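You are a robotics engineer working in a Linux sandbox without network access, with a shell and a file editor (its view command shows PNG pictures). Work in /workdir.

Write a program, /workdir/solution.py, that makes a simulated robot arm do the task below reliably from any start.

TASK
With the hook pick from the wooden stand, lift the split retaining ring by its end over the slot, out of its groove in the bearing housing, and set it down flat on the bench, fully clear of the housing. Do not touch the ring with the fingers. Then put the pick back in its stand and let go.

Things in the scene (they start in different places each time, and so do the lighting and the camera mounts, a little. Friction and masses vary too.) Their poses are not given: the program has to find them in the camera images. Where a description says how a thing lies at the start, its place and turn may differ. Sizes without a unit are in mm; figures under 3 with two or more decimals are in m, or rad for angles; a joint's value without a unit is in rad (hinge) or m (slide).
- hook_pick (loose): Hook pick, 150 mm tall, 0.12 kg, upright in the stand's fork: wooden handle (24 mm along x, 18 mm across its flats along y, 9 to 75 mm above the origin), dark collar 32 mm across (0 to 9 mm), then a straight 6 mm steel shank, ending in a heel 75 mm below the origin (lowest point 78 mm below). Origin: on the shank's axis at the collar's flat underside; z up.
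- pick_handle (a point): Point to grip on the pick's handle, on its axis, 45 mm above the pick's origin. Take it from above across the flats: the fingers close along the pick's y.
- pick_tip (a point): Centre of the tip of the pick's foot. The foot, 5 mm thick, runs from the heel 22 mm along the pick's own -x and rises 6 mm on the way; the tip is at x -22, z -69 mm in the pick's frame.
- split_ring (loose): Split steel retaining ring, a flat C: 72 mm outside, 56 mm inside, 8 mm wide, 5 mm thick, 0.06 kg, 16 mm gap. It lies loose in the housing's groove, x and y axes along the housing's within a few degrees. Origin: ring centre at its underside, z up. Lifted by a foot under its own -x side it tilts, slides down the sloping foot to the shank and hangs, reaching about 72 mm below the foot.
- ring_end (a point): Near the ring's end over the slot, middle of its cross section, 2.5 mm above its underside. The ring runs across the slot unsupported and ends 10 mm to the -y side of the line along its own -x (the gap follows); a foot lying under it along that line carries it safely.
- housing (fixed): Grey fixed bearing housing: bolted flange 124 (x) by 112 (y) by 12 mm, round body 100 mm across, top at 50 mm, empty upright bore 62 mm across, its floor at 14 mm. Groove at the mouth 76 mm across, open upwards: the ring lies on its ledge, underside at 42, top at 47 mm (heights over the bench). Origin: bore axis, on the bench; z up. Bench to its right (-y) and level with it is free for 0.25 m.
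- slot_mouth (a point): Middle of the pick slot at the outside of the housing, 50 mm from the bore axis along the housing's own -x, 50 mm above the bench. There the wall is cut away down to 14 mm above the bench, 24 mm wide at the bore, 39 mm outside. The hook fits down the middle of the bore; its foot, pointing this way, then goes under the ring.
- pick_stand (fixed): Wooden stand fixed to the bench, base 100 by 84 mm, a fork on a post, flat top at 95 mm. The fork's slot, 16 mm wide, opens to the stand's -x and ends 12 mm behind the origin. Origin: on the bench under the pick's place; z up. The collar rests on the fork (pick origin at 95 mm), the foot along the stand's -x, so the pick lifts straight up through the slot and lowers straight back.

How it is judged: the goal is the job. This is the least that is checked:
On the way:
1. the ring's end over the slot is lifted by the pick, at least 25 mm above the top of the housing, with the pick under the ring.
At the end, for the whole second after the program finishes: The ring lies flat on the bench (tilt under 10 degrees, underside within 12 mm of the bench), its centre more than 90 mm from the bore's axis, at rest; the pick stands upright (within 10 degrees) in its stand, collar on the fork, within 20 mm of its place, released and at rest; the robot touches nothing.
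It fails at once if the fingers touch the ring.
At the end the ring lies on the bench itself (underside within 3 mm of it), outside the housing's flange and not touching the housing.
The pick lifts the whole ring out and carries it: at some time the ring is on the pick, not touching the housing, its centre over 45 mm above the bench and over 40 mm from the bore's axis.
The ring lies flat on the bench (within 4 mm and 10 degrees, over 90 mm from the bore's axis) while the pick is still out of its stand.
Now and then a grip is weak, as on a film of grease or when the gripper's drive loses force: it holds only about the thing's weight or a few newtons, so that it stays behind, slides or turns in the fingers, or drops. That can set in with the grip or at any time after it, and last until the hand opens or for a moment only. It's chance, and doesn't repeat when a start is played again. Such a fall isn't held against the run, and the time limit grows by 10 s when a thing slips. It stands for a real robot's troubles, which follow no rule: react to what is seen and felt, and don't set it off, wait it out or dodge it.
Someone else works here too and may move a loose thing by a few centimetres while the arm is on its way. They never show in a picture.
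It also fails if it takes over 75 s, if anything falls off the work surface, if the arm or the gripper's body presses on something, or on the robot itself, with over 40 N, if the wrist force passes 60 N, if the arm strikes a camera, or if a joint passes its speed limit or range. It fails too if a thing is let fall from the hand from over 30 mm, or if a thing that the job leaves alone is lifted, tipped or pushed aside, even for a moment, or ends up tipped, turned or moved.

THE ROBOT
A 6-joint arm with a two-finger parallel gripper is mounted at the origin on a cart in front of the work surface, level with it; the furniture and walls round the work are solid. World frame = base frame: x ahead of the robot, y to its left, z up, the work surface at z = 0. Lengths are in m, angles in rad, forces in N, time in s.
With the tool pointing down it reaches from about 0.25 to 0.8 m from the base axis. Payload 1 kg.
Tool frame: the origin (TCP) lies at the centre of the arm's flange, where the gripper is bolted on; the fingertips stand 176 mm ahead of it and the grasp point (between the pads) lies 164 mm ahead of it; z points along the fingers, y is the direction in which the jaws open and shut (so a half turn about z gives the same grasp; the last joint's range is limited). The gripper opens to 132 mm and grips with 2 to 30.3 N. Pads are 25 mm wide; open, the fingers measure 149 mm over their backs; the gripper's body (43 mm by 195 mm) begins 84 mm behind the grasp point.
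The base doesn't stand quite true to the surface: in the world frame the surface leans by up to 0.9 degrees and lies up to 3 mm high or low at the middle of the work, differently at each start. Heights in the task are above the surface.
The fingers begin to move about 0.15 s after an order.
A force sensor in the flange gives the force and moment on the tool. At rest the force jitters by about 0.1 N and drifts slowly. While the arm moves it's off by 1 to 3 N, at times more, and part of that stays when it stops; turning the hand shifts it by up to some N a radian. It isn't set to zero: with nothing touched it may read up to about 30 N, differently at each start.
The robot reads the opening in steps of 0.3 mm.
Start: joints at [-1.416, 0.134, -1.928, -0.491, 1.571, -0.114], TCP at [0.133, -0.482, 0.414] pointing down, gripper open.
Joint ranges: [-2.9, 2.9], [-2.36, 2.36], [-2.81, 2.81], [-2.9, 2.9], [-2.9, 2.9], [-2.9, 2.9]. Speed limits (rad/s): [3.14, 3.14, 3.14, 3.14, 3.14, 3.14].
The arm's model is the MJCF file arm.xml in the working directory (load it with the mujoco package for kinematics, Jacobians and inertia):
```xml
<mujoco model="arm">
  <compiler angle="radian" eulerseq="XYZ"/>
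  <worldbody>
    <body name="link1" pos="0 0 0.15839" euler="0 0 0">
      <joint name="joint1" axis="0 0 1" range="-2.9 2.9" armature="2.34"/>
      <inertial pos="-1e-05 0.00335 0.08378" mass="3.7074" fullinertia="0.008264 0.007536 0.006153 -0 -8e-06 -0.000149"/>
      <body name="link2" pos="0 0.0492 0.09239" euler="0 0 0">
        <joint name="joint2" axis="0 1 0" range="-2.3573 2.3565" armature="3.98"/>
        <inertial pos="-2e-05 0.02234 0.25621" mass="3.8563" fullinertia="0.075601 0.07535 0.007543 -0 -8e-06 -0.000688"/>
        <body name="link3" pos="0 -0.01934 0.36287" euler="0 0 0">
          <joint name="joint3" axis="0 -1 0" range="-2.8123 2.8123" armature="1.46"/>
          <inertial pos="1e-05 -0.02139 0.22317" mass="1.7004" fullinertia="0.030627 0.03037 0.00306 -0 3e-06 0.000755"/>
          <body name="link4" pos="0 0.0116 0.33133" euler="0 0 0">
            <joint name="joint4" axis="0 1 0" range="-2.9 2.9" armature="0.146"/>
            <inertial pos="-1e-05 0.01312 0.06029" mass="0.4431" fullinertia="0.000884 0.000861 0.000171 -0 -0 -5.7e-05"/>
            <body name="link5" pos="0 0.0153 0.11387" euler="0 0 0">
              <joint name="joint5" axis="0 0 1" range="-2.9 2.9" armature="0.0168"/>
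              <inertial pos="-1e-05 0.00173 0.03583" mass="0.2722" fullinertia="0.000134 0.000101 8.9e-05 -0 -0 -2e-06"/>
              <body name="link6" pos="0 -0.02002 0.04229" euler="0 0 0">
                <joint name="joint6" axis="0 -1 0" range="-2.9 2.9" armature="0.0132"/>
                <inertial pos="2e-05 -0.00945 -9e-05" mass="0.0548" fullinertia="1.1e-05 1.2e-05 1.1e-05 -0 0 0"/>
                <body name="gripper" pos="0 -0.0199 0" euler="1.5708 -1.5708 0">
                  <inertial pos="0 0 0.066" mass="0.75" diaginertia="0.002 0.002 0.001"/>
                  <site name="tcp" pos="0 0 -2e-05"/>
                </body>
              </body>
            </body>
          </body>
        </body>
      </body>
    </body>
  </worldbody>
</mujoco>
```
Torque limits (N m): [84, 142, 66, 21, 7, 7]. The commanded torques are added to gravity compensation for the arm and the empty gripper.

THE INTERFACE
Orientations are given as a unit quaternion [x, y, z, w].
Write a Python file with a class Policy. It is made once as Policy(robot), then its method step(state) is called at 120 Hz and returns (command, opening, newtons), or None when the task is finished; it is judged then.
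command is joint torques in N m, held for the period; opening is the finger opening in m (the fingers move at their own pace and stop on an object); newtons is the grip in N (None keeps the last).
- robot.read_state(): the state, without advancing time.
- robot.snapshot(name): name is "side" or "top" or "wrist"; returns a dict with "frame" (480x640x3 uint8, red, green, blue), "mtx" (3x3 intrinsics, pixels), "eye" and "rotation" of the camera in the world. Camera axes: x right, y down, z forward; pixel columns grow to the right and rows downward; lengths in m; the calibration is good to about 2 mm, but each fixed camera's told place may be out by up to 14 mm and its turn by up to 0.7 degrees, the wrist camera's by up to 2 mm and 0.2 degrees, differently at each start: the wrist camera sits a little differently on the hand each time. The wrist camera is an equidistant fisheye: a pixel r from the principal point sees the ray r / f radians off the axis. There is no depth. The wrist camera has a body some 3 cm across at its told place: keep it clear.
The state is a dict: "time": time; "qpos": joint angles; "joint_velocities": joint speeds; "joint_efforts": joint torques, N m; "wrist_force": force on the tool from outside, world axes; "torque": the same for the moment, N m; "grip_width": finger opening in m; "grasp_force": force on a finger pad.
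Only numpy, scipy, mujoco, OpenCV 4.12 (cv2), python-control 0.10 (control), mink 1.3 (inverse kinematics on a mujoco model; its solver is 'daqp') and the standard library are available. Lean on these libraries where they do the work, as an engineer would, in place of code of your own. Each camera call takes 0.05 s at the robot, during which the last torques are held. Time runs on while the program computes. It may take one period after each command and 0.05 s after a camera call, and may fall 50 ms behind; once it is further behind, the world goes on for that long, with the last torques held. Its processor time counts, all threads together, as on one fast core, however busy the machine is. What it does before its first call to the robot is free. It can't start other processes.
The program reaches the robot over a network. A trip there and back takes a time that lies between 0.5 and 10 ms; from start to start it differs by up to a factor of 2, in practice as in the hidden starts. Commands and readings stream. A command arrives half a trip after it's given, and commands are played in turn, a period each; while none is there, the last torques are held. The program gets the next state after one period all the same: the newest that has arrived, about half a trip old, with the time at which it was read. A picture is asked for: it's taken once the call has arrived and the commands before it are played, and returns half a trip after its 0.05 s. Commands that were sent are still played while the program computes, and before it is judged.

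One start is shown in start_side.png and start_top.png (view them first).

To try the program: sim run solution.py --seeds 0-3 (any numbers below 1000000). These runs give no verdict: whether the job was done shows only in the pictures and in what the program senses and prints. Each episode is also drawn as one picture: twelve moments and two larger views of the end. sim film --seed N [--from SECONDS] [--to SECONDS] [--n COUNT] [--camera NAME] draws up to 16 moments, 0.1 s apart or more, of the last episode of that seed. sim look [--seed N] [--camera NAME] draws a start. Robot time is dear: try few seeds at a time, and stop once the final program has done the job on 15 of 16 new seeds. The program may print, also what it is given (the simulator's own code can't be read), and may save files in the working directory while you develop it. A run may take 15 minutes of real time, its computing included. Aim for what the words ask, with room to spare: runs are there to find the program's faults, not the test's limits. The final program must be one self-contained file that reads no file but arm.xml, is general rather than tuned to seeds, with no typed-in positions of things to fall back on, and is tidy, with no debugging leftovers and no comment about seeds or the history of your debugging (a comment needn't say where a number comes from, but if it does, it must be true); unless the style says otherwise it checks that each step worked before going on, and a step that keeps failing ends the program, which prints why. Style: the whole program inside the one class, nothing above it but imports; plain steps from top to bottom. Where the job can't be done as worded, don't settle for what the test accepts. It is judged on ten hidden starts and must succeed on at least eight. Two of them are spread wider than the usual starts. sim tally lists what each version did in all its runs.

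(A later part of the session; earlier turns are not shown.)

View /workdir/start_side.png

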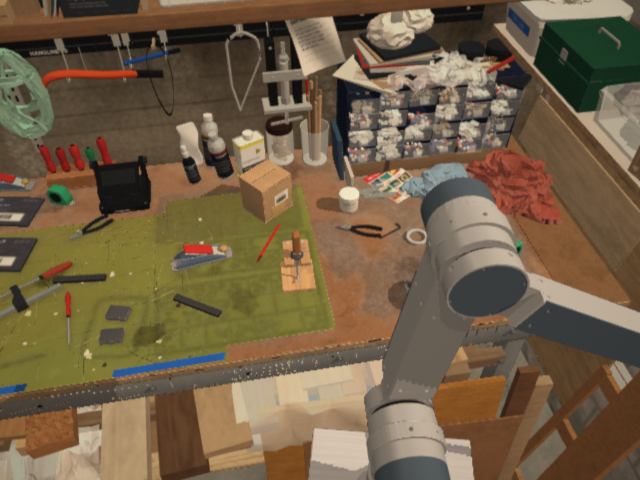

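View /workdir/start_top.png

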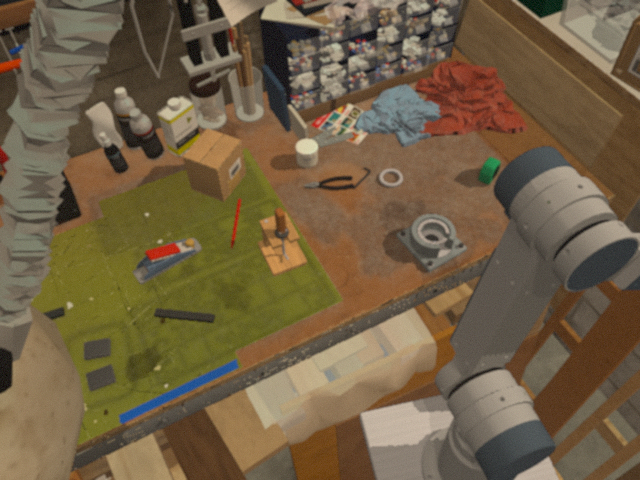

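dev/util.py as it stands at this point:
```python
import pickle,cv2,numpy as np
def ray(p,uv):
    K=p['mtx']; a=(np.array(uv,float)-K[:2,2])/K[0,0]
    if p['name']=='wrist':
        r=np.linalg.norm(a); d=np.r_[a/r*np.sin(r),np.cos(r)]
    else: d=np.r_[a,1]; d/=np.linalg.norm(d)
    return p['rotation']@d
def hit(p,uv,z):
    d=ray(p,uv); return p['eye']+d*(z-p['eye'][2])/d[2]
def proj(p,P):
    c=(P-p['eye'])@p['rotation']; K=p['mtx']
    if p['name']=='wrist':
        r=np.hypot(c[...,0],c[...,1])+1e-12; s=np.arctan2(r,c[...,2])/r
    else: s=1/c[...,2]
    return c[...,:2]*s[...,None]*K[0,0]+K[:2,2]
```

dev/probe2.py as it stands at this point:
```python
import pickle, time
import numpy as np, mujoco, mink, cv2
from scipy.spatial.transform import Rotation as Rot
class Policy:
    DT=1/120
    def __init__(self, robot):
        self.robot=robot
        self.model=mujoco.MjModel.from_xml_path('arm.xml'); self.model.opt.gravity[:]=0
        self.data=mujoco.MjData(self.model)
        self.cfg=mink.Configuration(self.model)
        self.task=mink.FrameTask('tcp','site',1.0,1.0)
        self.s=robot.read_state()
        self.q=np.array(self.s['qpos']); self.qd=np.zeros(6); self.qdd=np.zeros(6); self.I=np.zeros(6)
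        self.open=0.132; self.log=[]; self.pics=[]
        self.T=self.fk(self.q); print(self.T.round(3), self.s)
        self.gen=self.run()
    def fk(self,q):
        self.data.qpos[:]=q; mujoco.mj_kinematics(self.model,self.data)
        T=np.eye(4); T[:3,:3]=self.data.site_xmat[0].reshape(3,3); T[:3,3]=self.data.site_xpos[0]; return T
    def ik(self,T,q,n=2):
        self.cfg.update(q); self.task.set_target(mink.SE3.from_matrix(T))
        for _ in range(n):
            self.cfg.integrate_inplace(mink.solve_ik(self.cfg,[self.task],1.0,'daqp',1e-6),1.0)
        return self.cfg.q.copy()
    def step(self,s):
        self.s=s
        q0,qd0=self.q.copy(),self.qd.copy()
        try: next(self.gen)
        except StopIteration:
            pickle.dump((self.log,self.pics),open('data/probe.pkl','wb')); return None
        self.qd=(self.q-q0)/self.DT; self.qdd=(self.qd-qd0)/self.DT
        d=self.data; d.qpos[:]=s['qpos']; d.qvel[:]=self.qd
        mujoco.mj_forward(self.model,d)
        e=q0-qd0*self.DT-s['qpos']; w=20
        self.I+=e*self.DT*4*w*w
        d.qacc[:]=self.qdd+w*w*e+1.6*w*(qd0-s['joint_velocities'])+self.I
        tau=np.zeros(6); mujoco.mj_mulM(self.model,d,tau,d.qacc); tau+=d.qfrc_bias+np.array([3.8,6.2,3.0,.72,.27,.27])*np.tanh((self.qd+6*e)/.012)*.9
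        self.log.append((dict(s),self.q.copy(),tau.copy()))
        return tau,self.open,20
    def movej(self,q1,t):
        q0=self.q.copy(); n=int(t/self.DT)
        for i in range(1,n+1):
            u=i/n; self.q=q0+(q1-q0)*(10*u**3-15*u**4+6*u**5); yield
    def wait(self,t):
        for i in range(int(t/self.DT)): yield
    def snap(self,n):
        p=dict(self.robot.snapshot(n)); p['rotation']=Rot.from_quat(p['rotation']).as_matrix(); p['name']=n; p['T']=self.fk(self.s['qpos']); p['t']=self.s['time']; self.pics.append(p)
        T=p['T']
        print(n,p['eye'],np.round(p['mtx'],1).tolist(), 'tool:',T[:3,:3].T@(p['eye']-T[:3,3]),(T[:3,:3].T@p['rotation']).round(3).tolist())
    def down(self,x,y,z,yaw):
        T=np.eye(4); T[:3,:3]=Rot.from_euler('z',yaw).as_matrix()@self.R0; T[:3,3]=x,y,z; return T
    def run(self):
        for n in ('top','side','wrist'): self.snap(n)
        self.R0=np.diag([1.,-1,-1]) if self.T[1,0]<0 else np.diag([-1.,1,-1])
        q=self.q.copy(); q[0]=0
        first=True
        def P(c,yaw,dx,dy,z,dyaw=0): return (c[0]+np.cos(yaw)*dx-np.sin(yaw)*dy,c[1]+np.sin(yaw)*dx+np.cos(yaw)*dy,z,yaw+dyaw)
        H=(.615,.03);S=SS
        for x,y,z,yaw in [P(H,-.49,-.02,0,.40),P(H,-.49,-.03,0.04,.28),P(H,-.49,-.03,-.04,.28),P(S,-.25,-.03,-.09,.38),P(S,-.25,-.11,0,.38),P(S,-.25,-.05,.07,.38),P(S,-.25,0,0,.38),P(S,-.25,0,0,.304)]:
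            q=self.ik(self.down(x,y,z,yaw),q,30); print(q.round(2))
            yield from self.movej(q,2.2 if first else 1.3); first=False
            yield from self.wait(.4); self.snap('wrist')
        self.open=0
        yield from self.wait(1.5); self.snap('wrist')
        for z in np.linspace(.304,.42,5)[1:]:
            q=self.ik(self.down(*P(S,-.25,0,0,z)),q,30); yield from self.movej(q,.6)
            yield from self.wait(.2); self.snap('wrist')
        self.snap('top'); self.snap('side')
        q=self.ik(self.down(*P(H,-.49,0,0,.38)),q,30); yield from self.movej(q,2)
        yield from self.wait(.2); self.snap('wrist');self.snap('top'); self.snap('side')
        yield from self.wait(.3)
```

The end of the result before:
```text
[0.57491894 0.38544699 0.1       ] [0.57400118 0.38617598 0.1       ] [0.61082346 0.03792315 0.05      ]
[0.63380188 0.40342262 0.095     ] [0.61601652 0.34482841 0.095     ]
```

```bash
cd /workdir; sed -i 's/S=SS/S=(.5755,.388)/; s/-\.25,/-.29,/g; s/H=(.615,.03)/H=(.611,.037)/' dev/probe2.py; sim run dev/probe2.py --seeds 0 | grep -v tool:; cp data/probe.pkl data/probe2.pkl
cat > dev/show.py <<'E'
import pickle,cv2,numpy as np,sys
import matplotlib; matplotlib.use('Agg'); import matplotlib.pyplot as plt
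log,pics=pickle.load(open(sys.argv[1],'rb'))
I=[p['frame'][...,::-1] for p in pics if p['name']=='wrist'][1:]
while len(I)%3:I.append(I[0]*0)
cv2.imwrite('m.png',np.vstack([np.hstack(I[i:i+3]) for i in range(0,len(I),3)]))
t=np.array([l[0]['time'] for l in log]);q=np.array([l[0]['qpos'] for l in log]);r=np.array([l[1] for l in log]);tau=np.array([l[2] for l in log]);F=np.array([l[0]['wrist_force'] for l in log]);v=np.array([[l[0]['grasp_force'],l[0]['grip_width']*1e2] for l in log])
f,a=plt.subplots(4,1,figsize=(16,13));a[0].plot(t[2:],(r[:-2]-q[2:])*1e3);a[0].legend('123456');a[1].plot(t,tau);a[2].plot(t,F-F[0]);a[3].plot(t,v)
for x in a:x.grid()
plt.tight_layout();plt.savefig('p.png')
E
python dev/show.py data/probe2.pkl
```

View /workdir/m.png

View /workdir/p.png

```text
seed 0: ran (24.08 s)
  peaks (forces smoothed over 0.04 s; joint_speed as a share of its limit): {'wrist_N': 4.57, 'joint_speed': 0.38}
  printed:
    [[ 0.266 -0.964 -0.     0.133]
     [-0.964 -0.266  0.002 -0.482]
     [-0.002 -0.    -1.     0.413]
     [ 0.     0.     0.     1.   ]] {'time': 0.0, 'qpos': array([-1.41580217,  0.1344707 , -1.92932599, -0.49060778,  1.57080058,
           -0.11381107]), 'joint_velocities': array([ 6.17788577e-04, -3.57143849e-04, -1.24773529e-03, -5.16868602e-04,
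           -1.02768167e-03, -3.93328188e-05]), 'joint_efforts': array([-3.62608996e-02, -1.21639643e+01,  9.59853460e+00, -1.94933602e+00,
           -1.91470486e-03,  2.07314128e-03]), 'wrist_force': array([ 2.68978087,  4.66918803, -7.78895789]), 'torque': array([ 0.15948667, -0.01792145,  0.0458061 ]), 'grasp_force': 0.0, 'grip_width': 0.13192}
    [-0.02  0.39 -1.63 -0.46  1.57  0.47]
    [ 0.05  0.62 -1.71 -0.76  1.57  0.54]
    [-0.07  0.53 -1.87 -0.83  1.57  0.42]
    [ 0.44  0.45 -1.62 -0.5   1.57  0.73]
    [ 0.64  0.5  -1.53 -0.47  1.57  0.93]
    [ 0.63  0.75 -1.12 -0.3   1.57  0.92]
    [ 0.51  0.67 -1.26 -0.36  1.57  0.8 ]
    [ 0.51  0.76 -1.34 -0.54  1.57  0.8 ]
seed 0 drawn, picture: /workdir/pics/film_3_0.png
1 run
```

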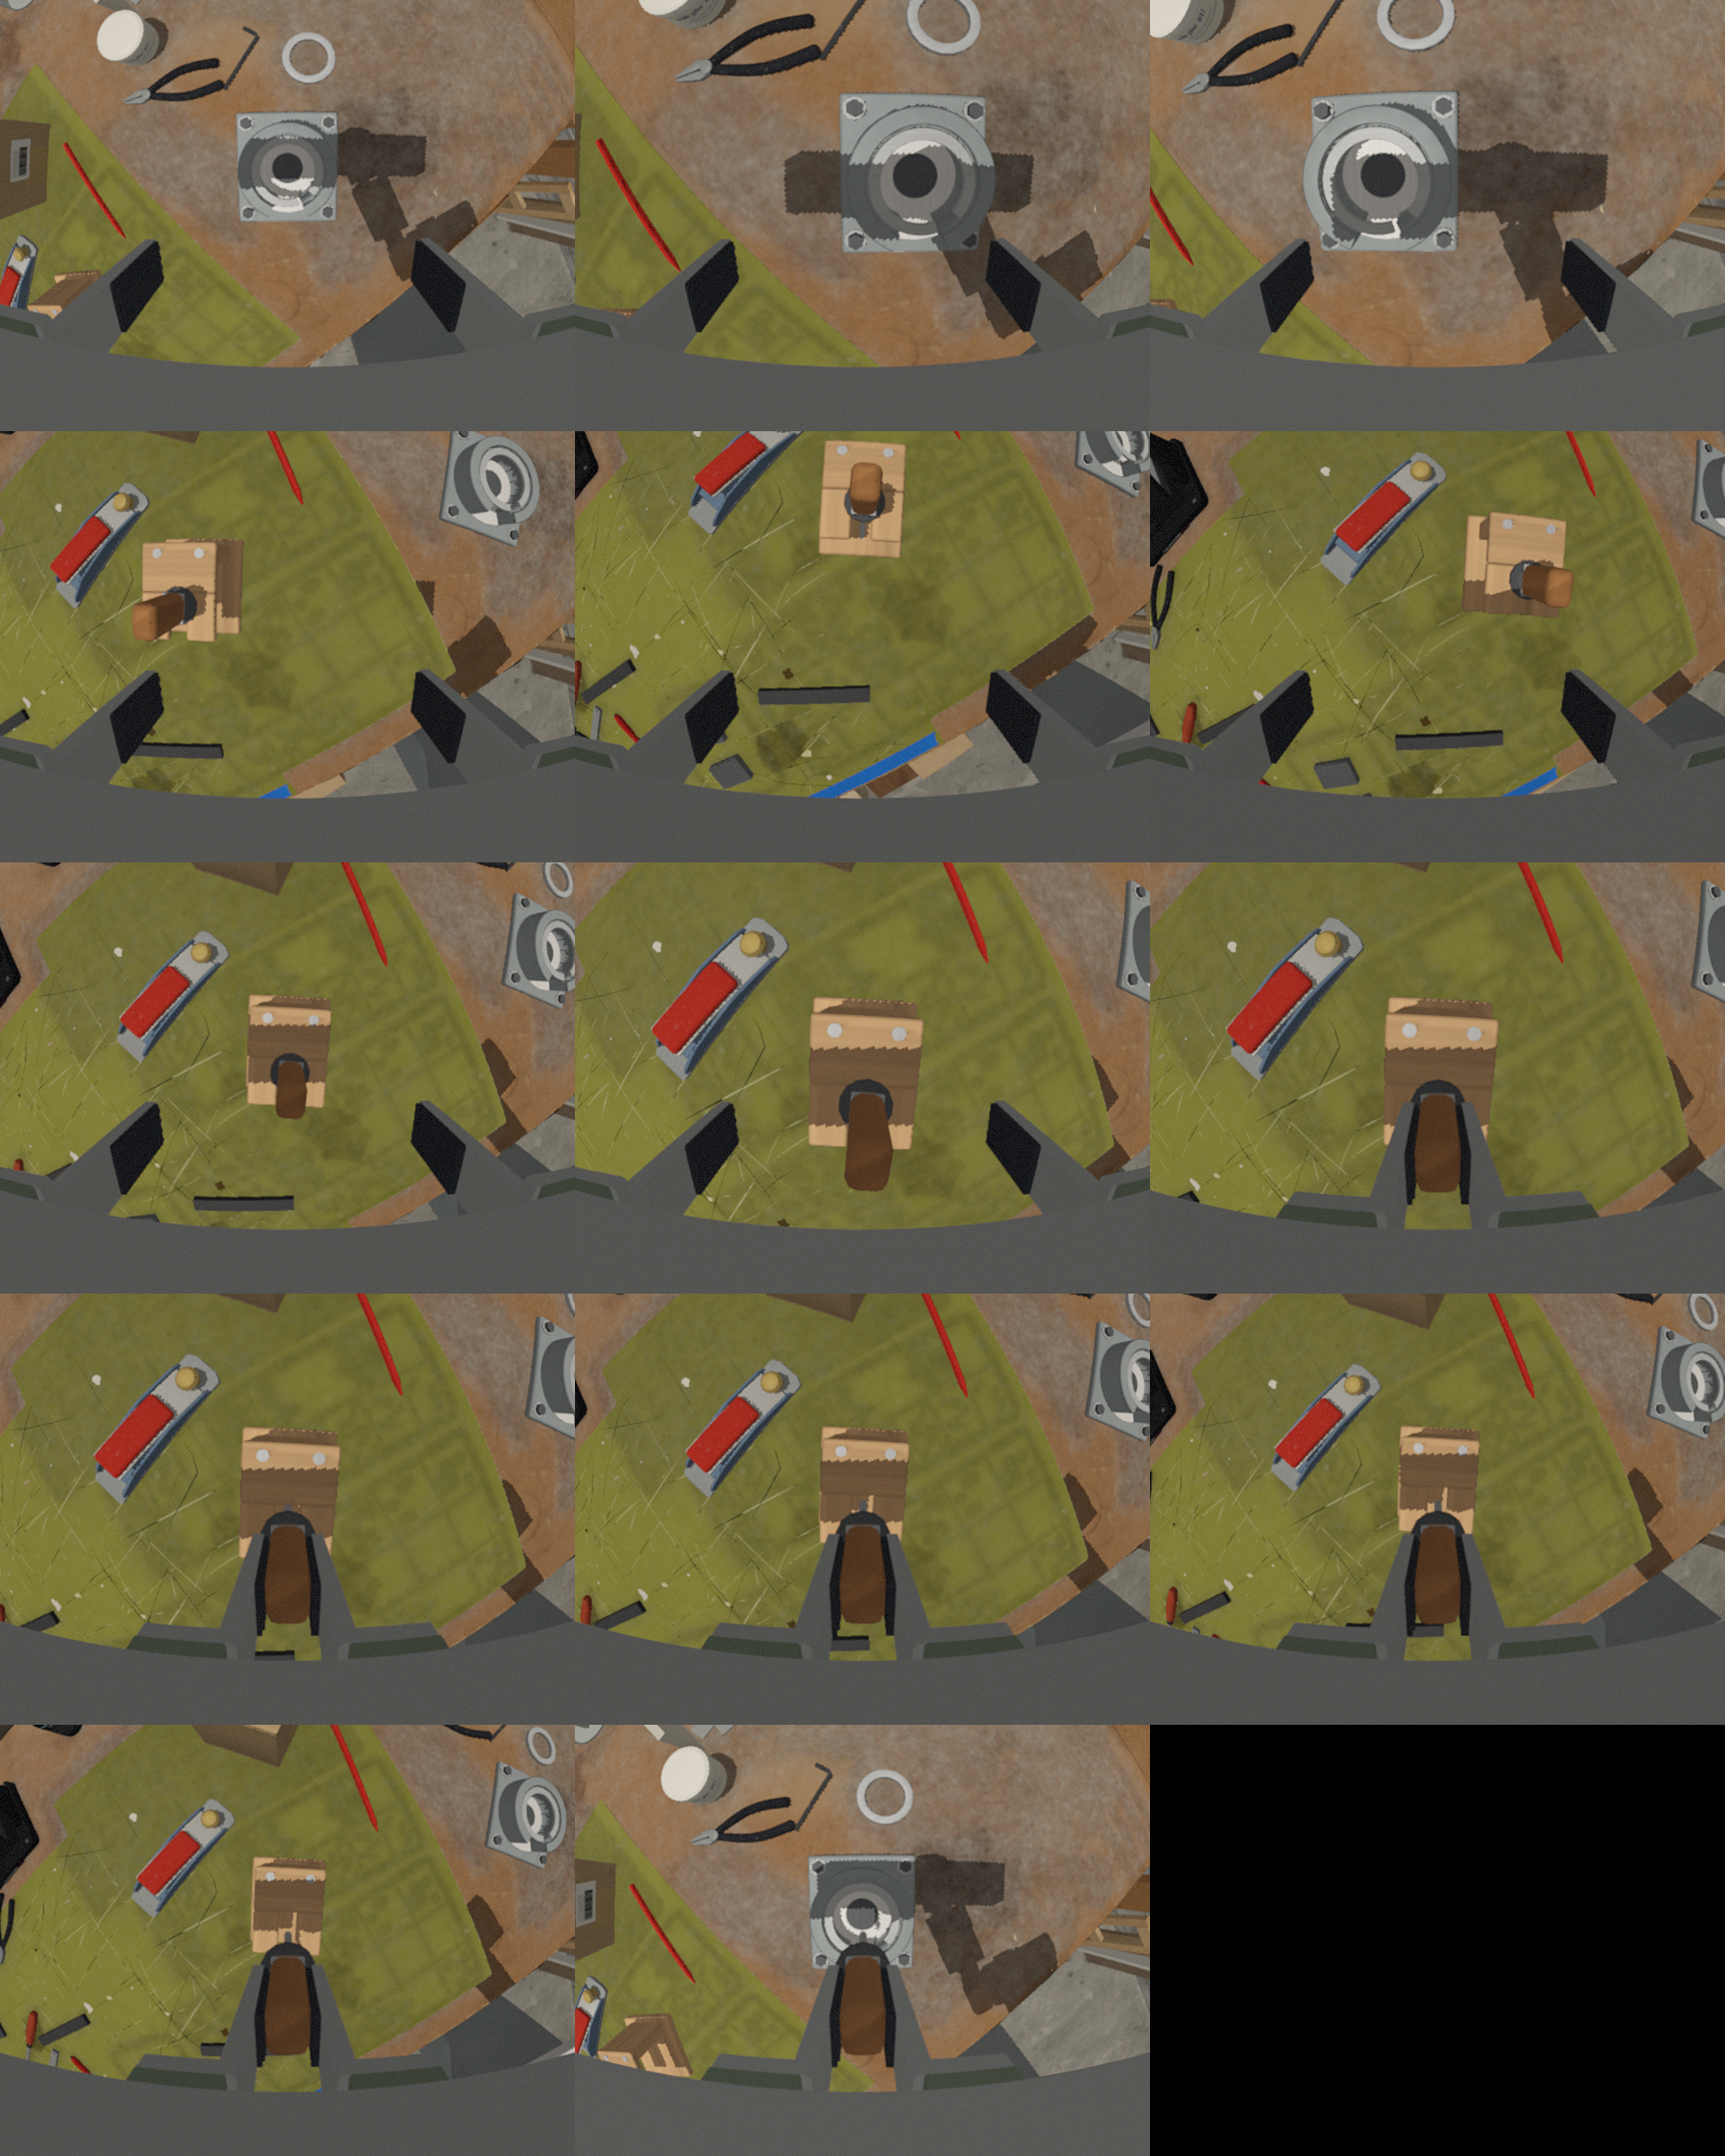

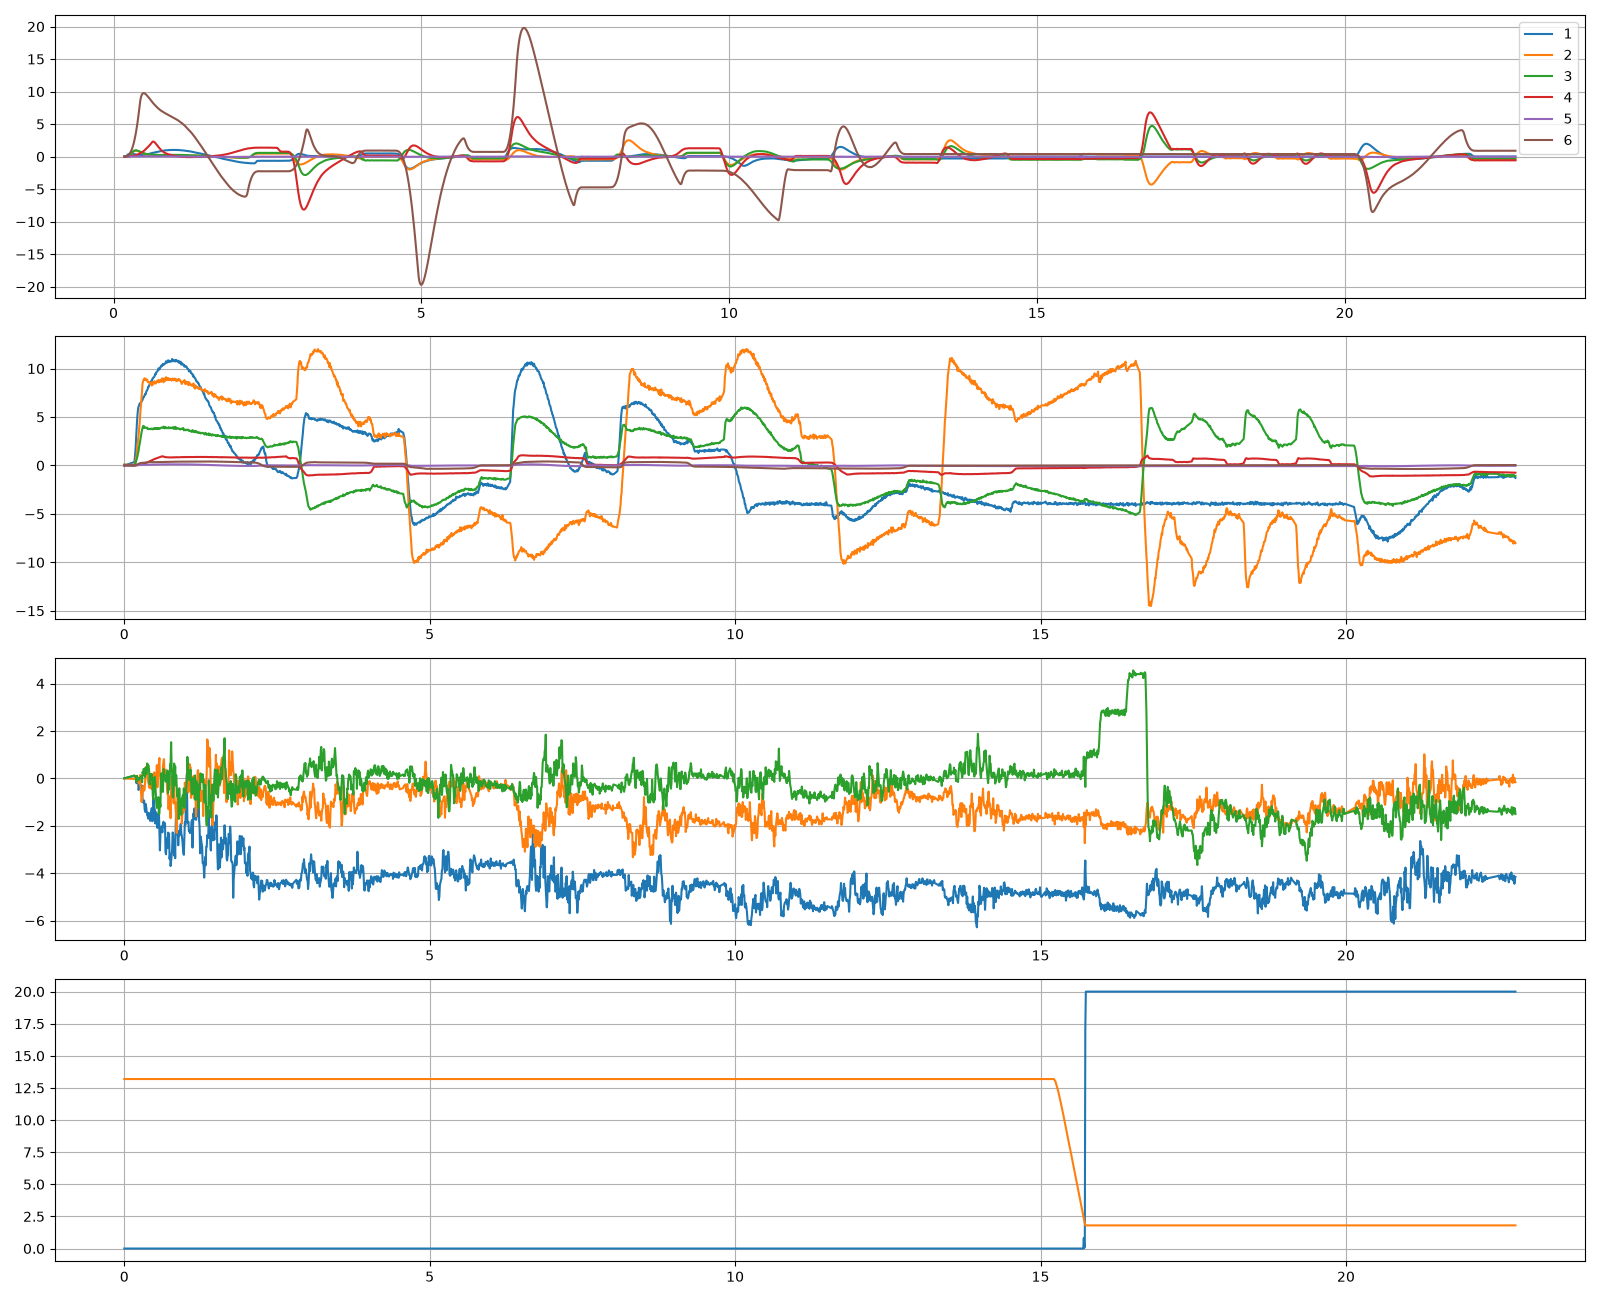

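```bash
cd /workdir; cat > dev/rect.py <<'E'
import sys; sys.path.insert(0,'dev')
from util import *
log,pics=pickle.load(open('data/probe2.pkl','rb')); W=[p for p in pics if p['name']=='wrist'][1:]
def rect(p,c,yaw,z,s=4,h=80):
    X,Y=np.meshgrid(np.linspace(h,-h,2*h*s+1),np.linspace(h,-h,2*h*s+1),indexing='ij'); X/=1e3;Y/=1e3
    P=np.stack([c[0]+np.cos(yaw)*X-np.sin(yaw)*Y,c[1]+np.sin(yaw)*X+np.cos(yaw)*Y,0*X+z],-1)
    u=proj(p,P).astype('f4'); o=cv2.remap(p['frame'][...,::-1].copy(),u[...,0],u[...,1],cv2.INTER_CUBIC)
    for i in range(0,2*h*s+1,10*s):
        for j in range(0,2*h*s+1,10*s): cv2.circle(o,(i,j),1,(0,0,255) if i==h*s or j==h*s else (255,255,0),-1)
    return o
S=(.5755,.388);H=(.611,.037)
R=[[rect(W[i],S,-.29,.095) for i in (3,4,5)],[rect(W[i],S,-.29,.012) for i in (3,4,5)],[rect(W[i],H,-.49,.047) for i in (1,2)]+[rect(W[2],H,-.49,.012)]]
cv2.imwrite('m.png',np.vstack([np.hstack(r) for r in R]))
Z=lambda p,x,y,w,h:cv2.resize(np.uint8(255*(p['frame'][y:y+h,x:x+w,::-1]/255)**.7),None,fx=4,fy=4,interpolation=cv2.INTER_CUBIC)
cv2.imwrite('p.png',np.vstack([np.hstack([Z(W[7],250,200,150,200),Z(W[10],250,200,150,200),Z(W[13],250,200,150,200)]),np.hstack([Z(W[3],130,100,150,150),Z(W[4],250,0,150,150),Z(W[5],335,75,150,150)]),np.hstack([Z(pics[4],0,0,150,150)*0+Z(pickle.load(open('data/probe0.pkl','rb'))[1][4],0,10,150,150),Z(pics[0],150,160,150,150),Z(pics[1],160,170,150,150)])]))
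E
python dev/rect.py
```

View /workdir/m.png

View /workdir/p.png

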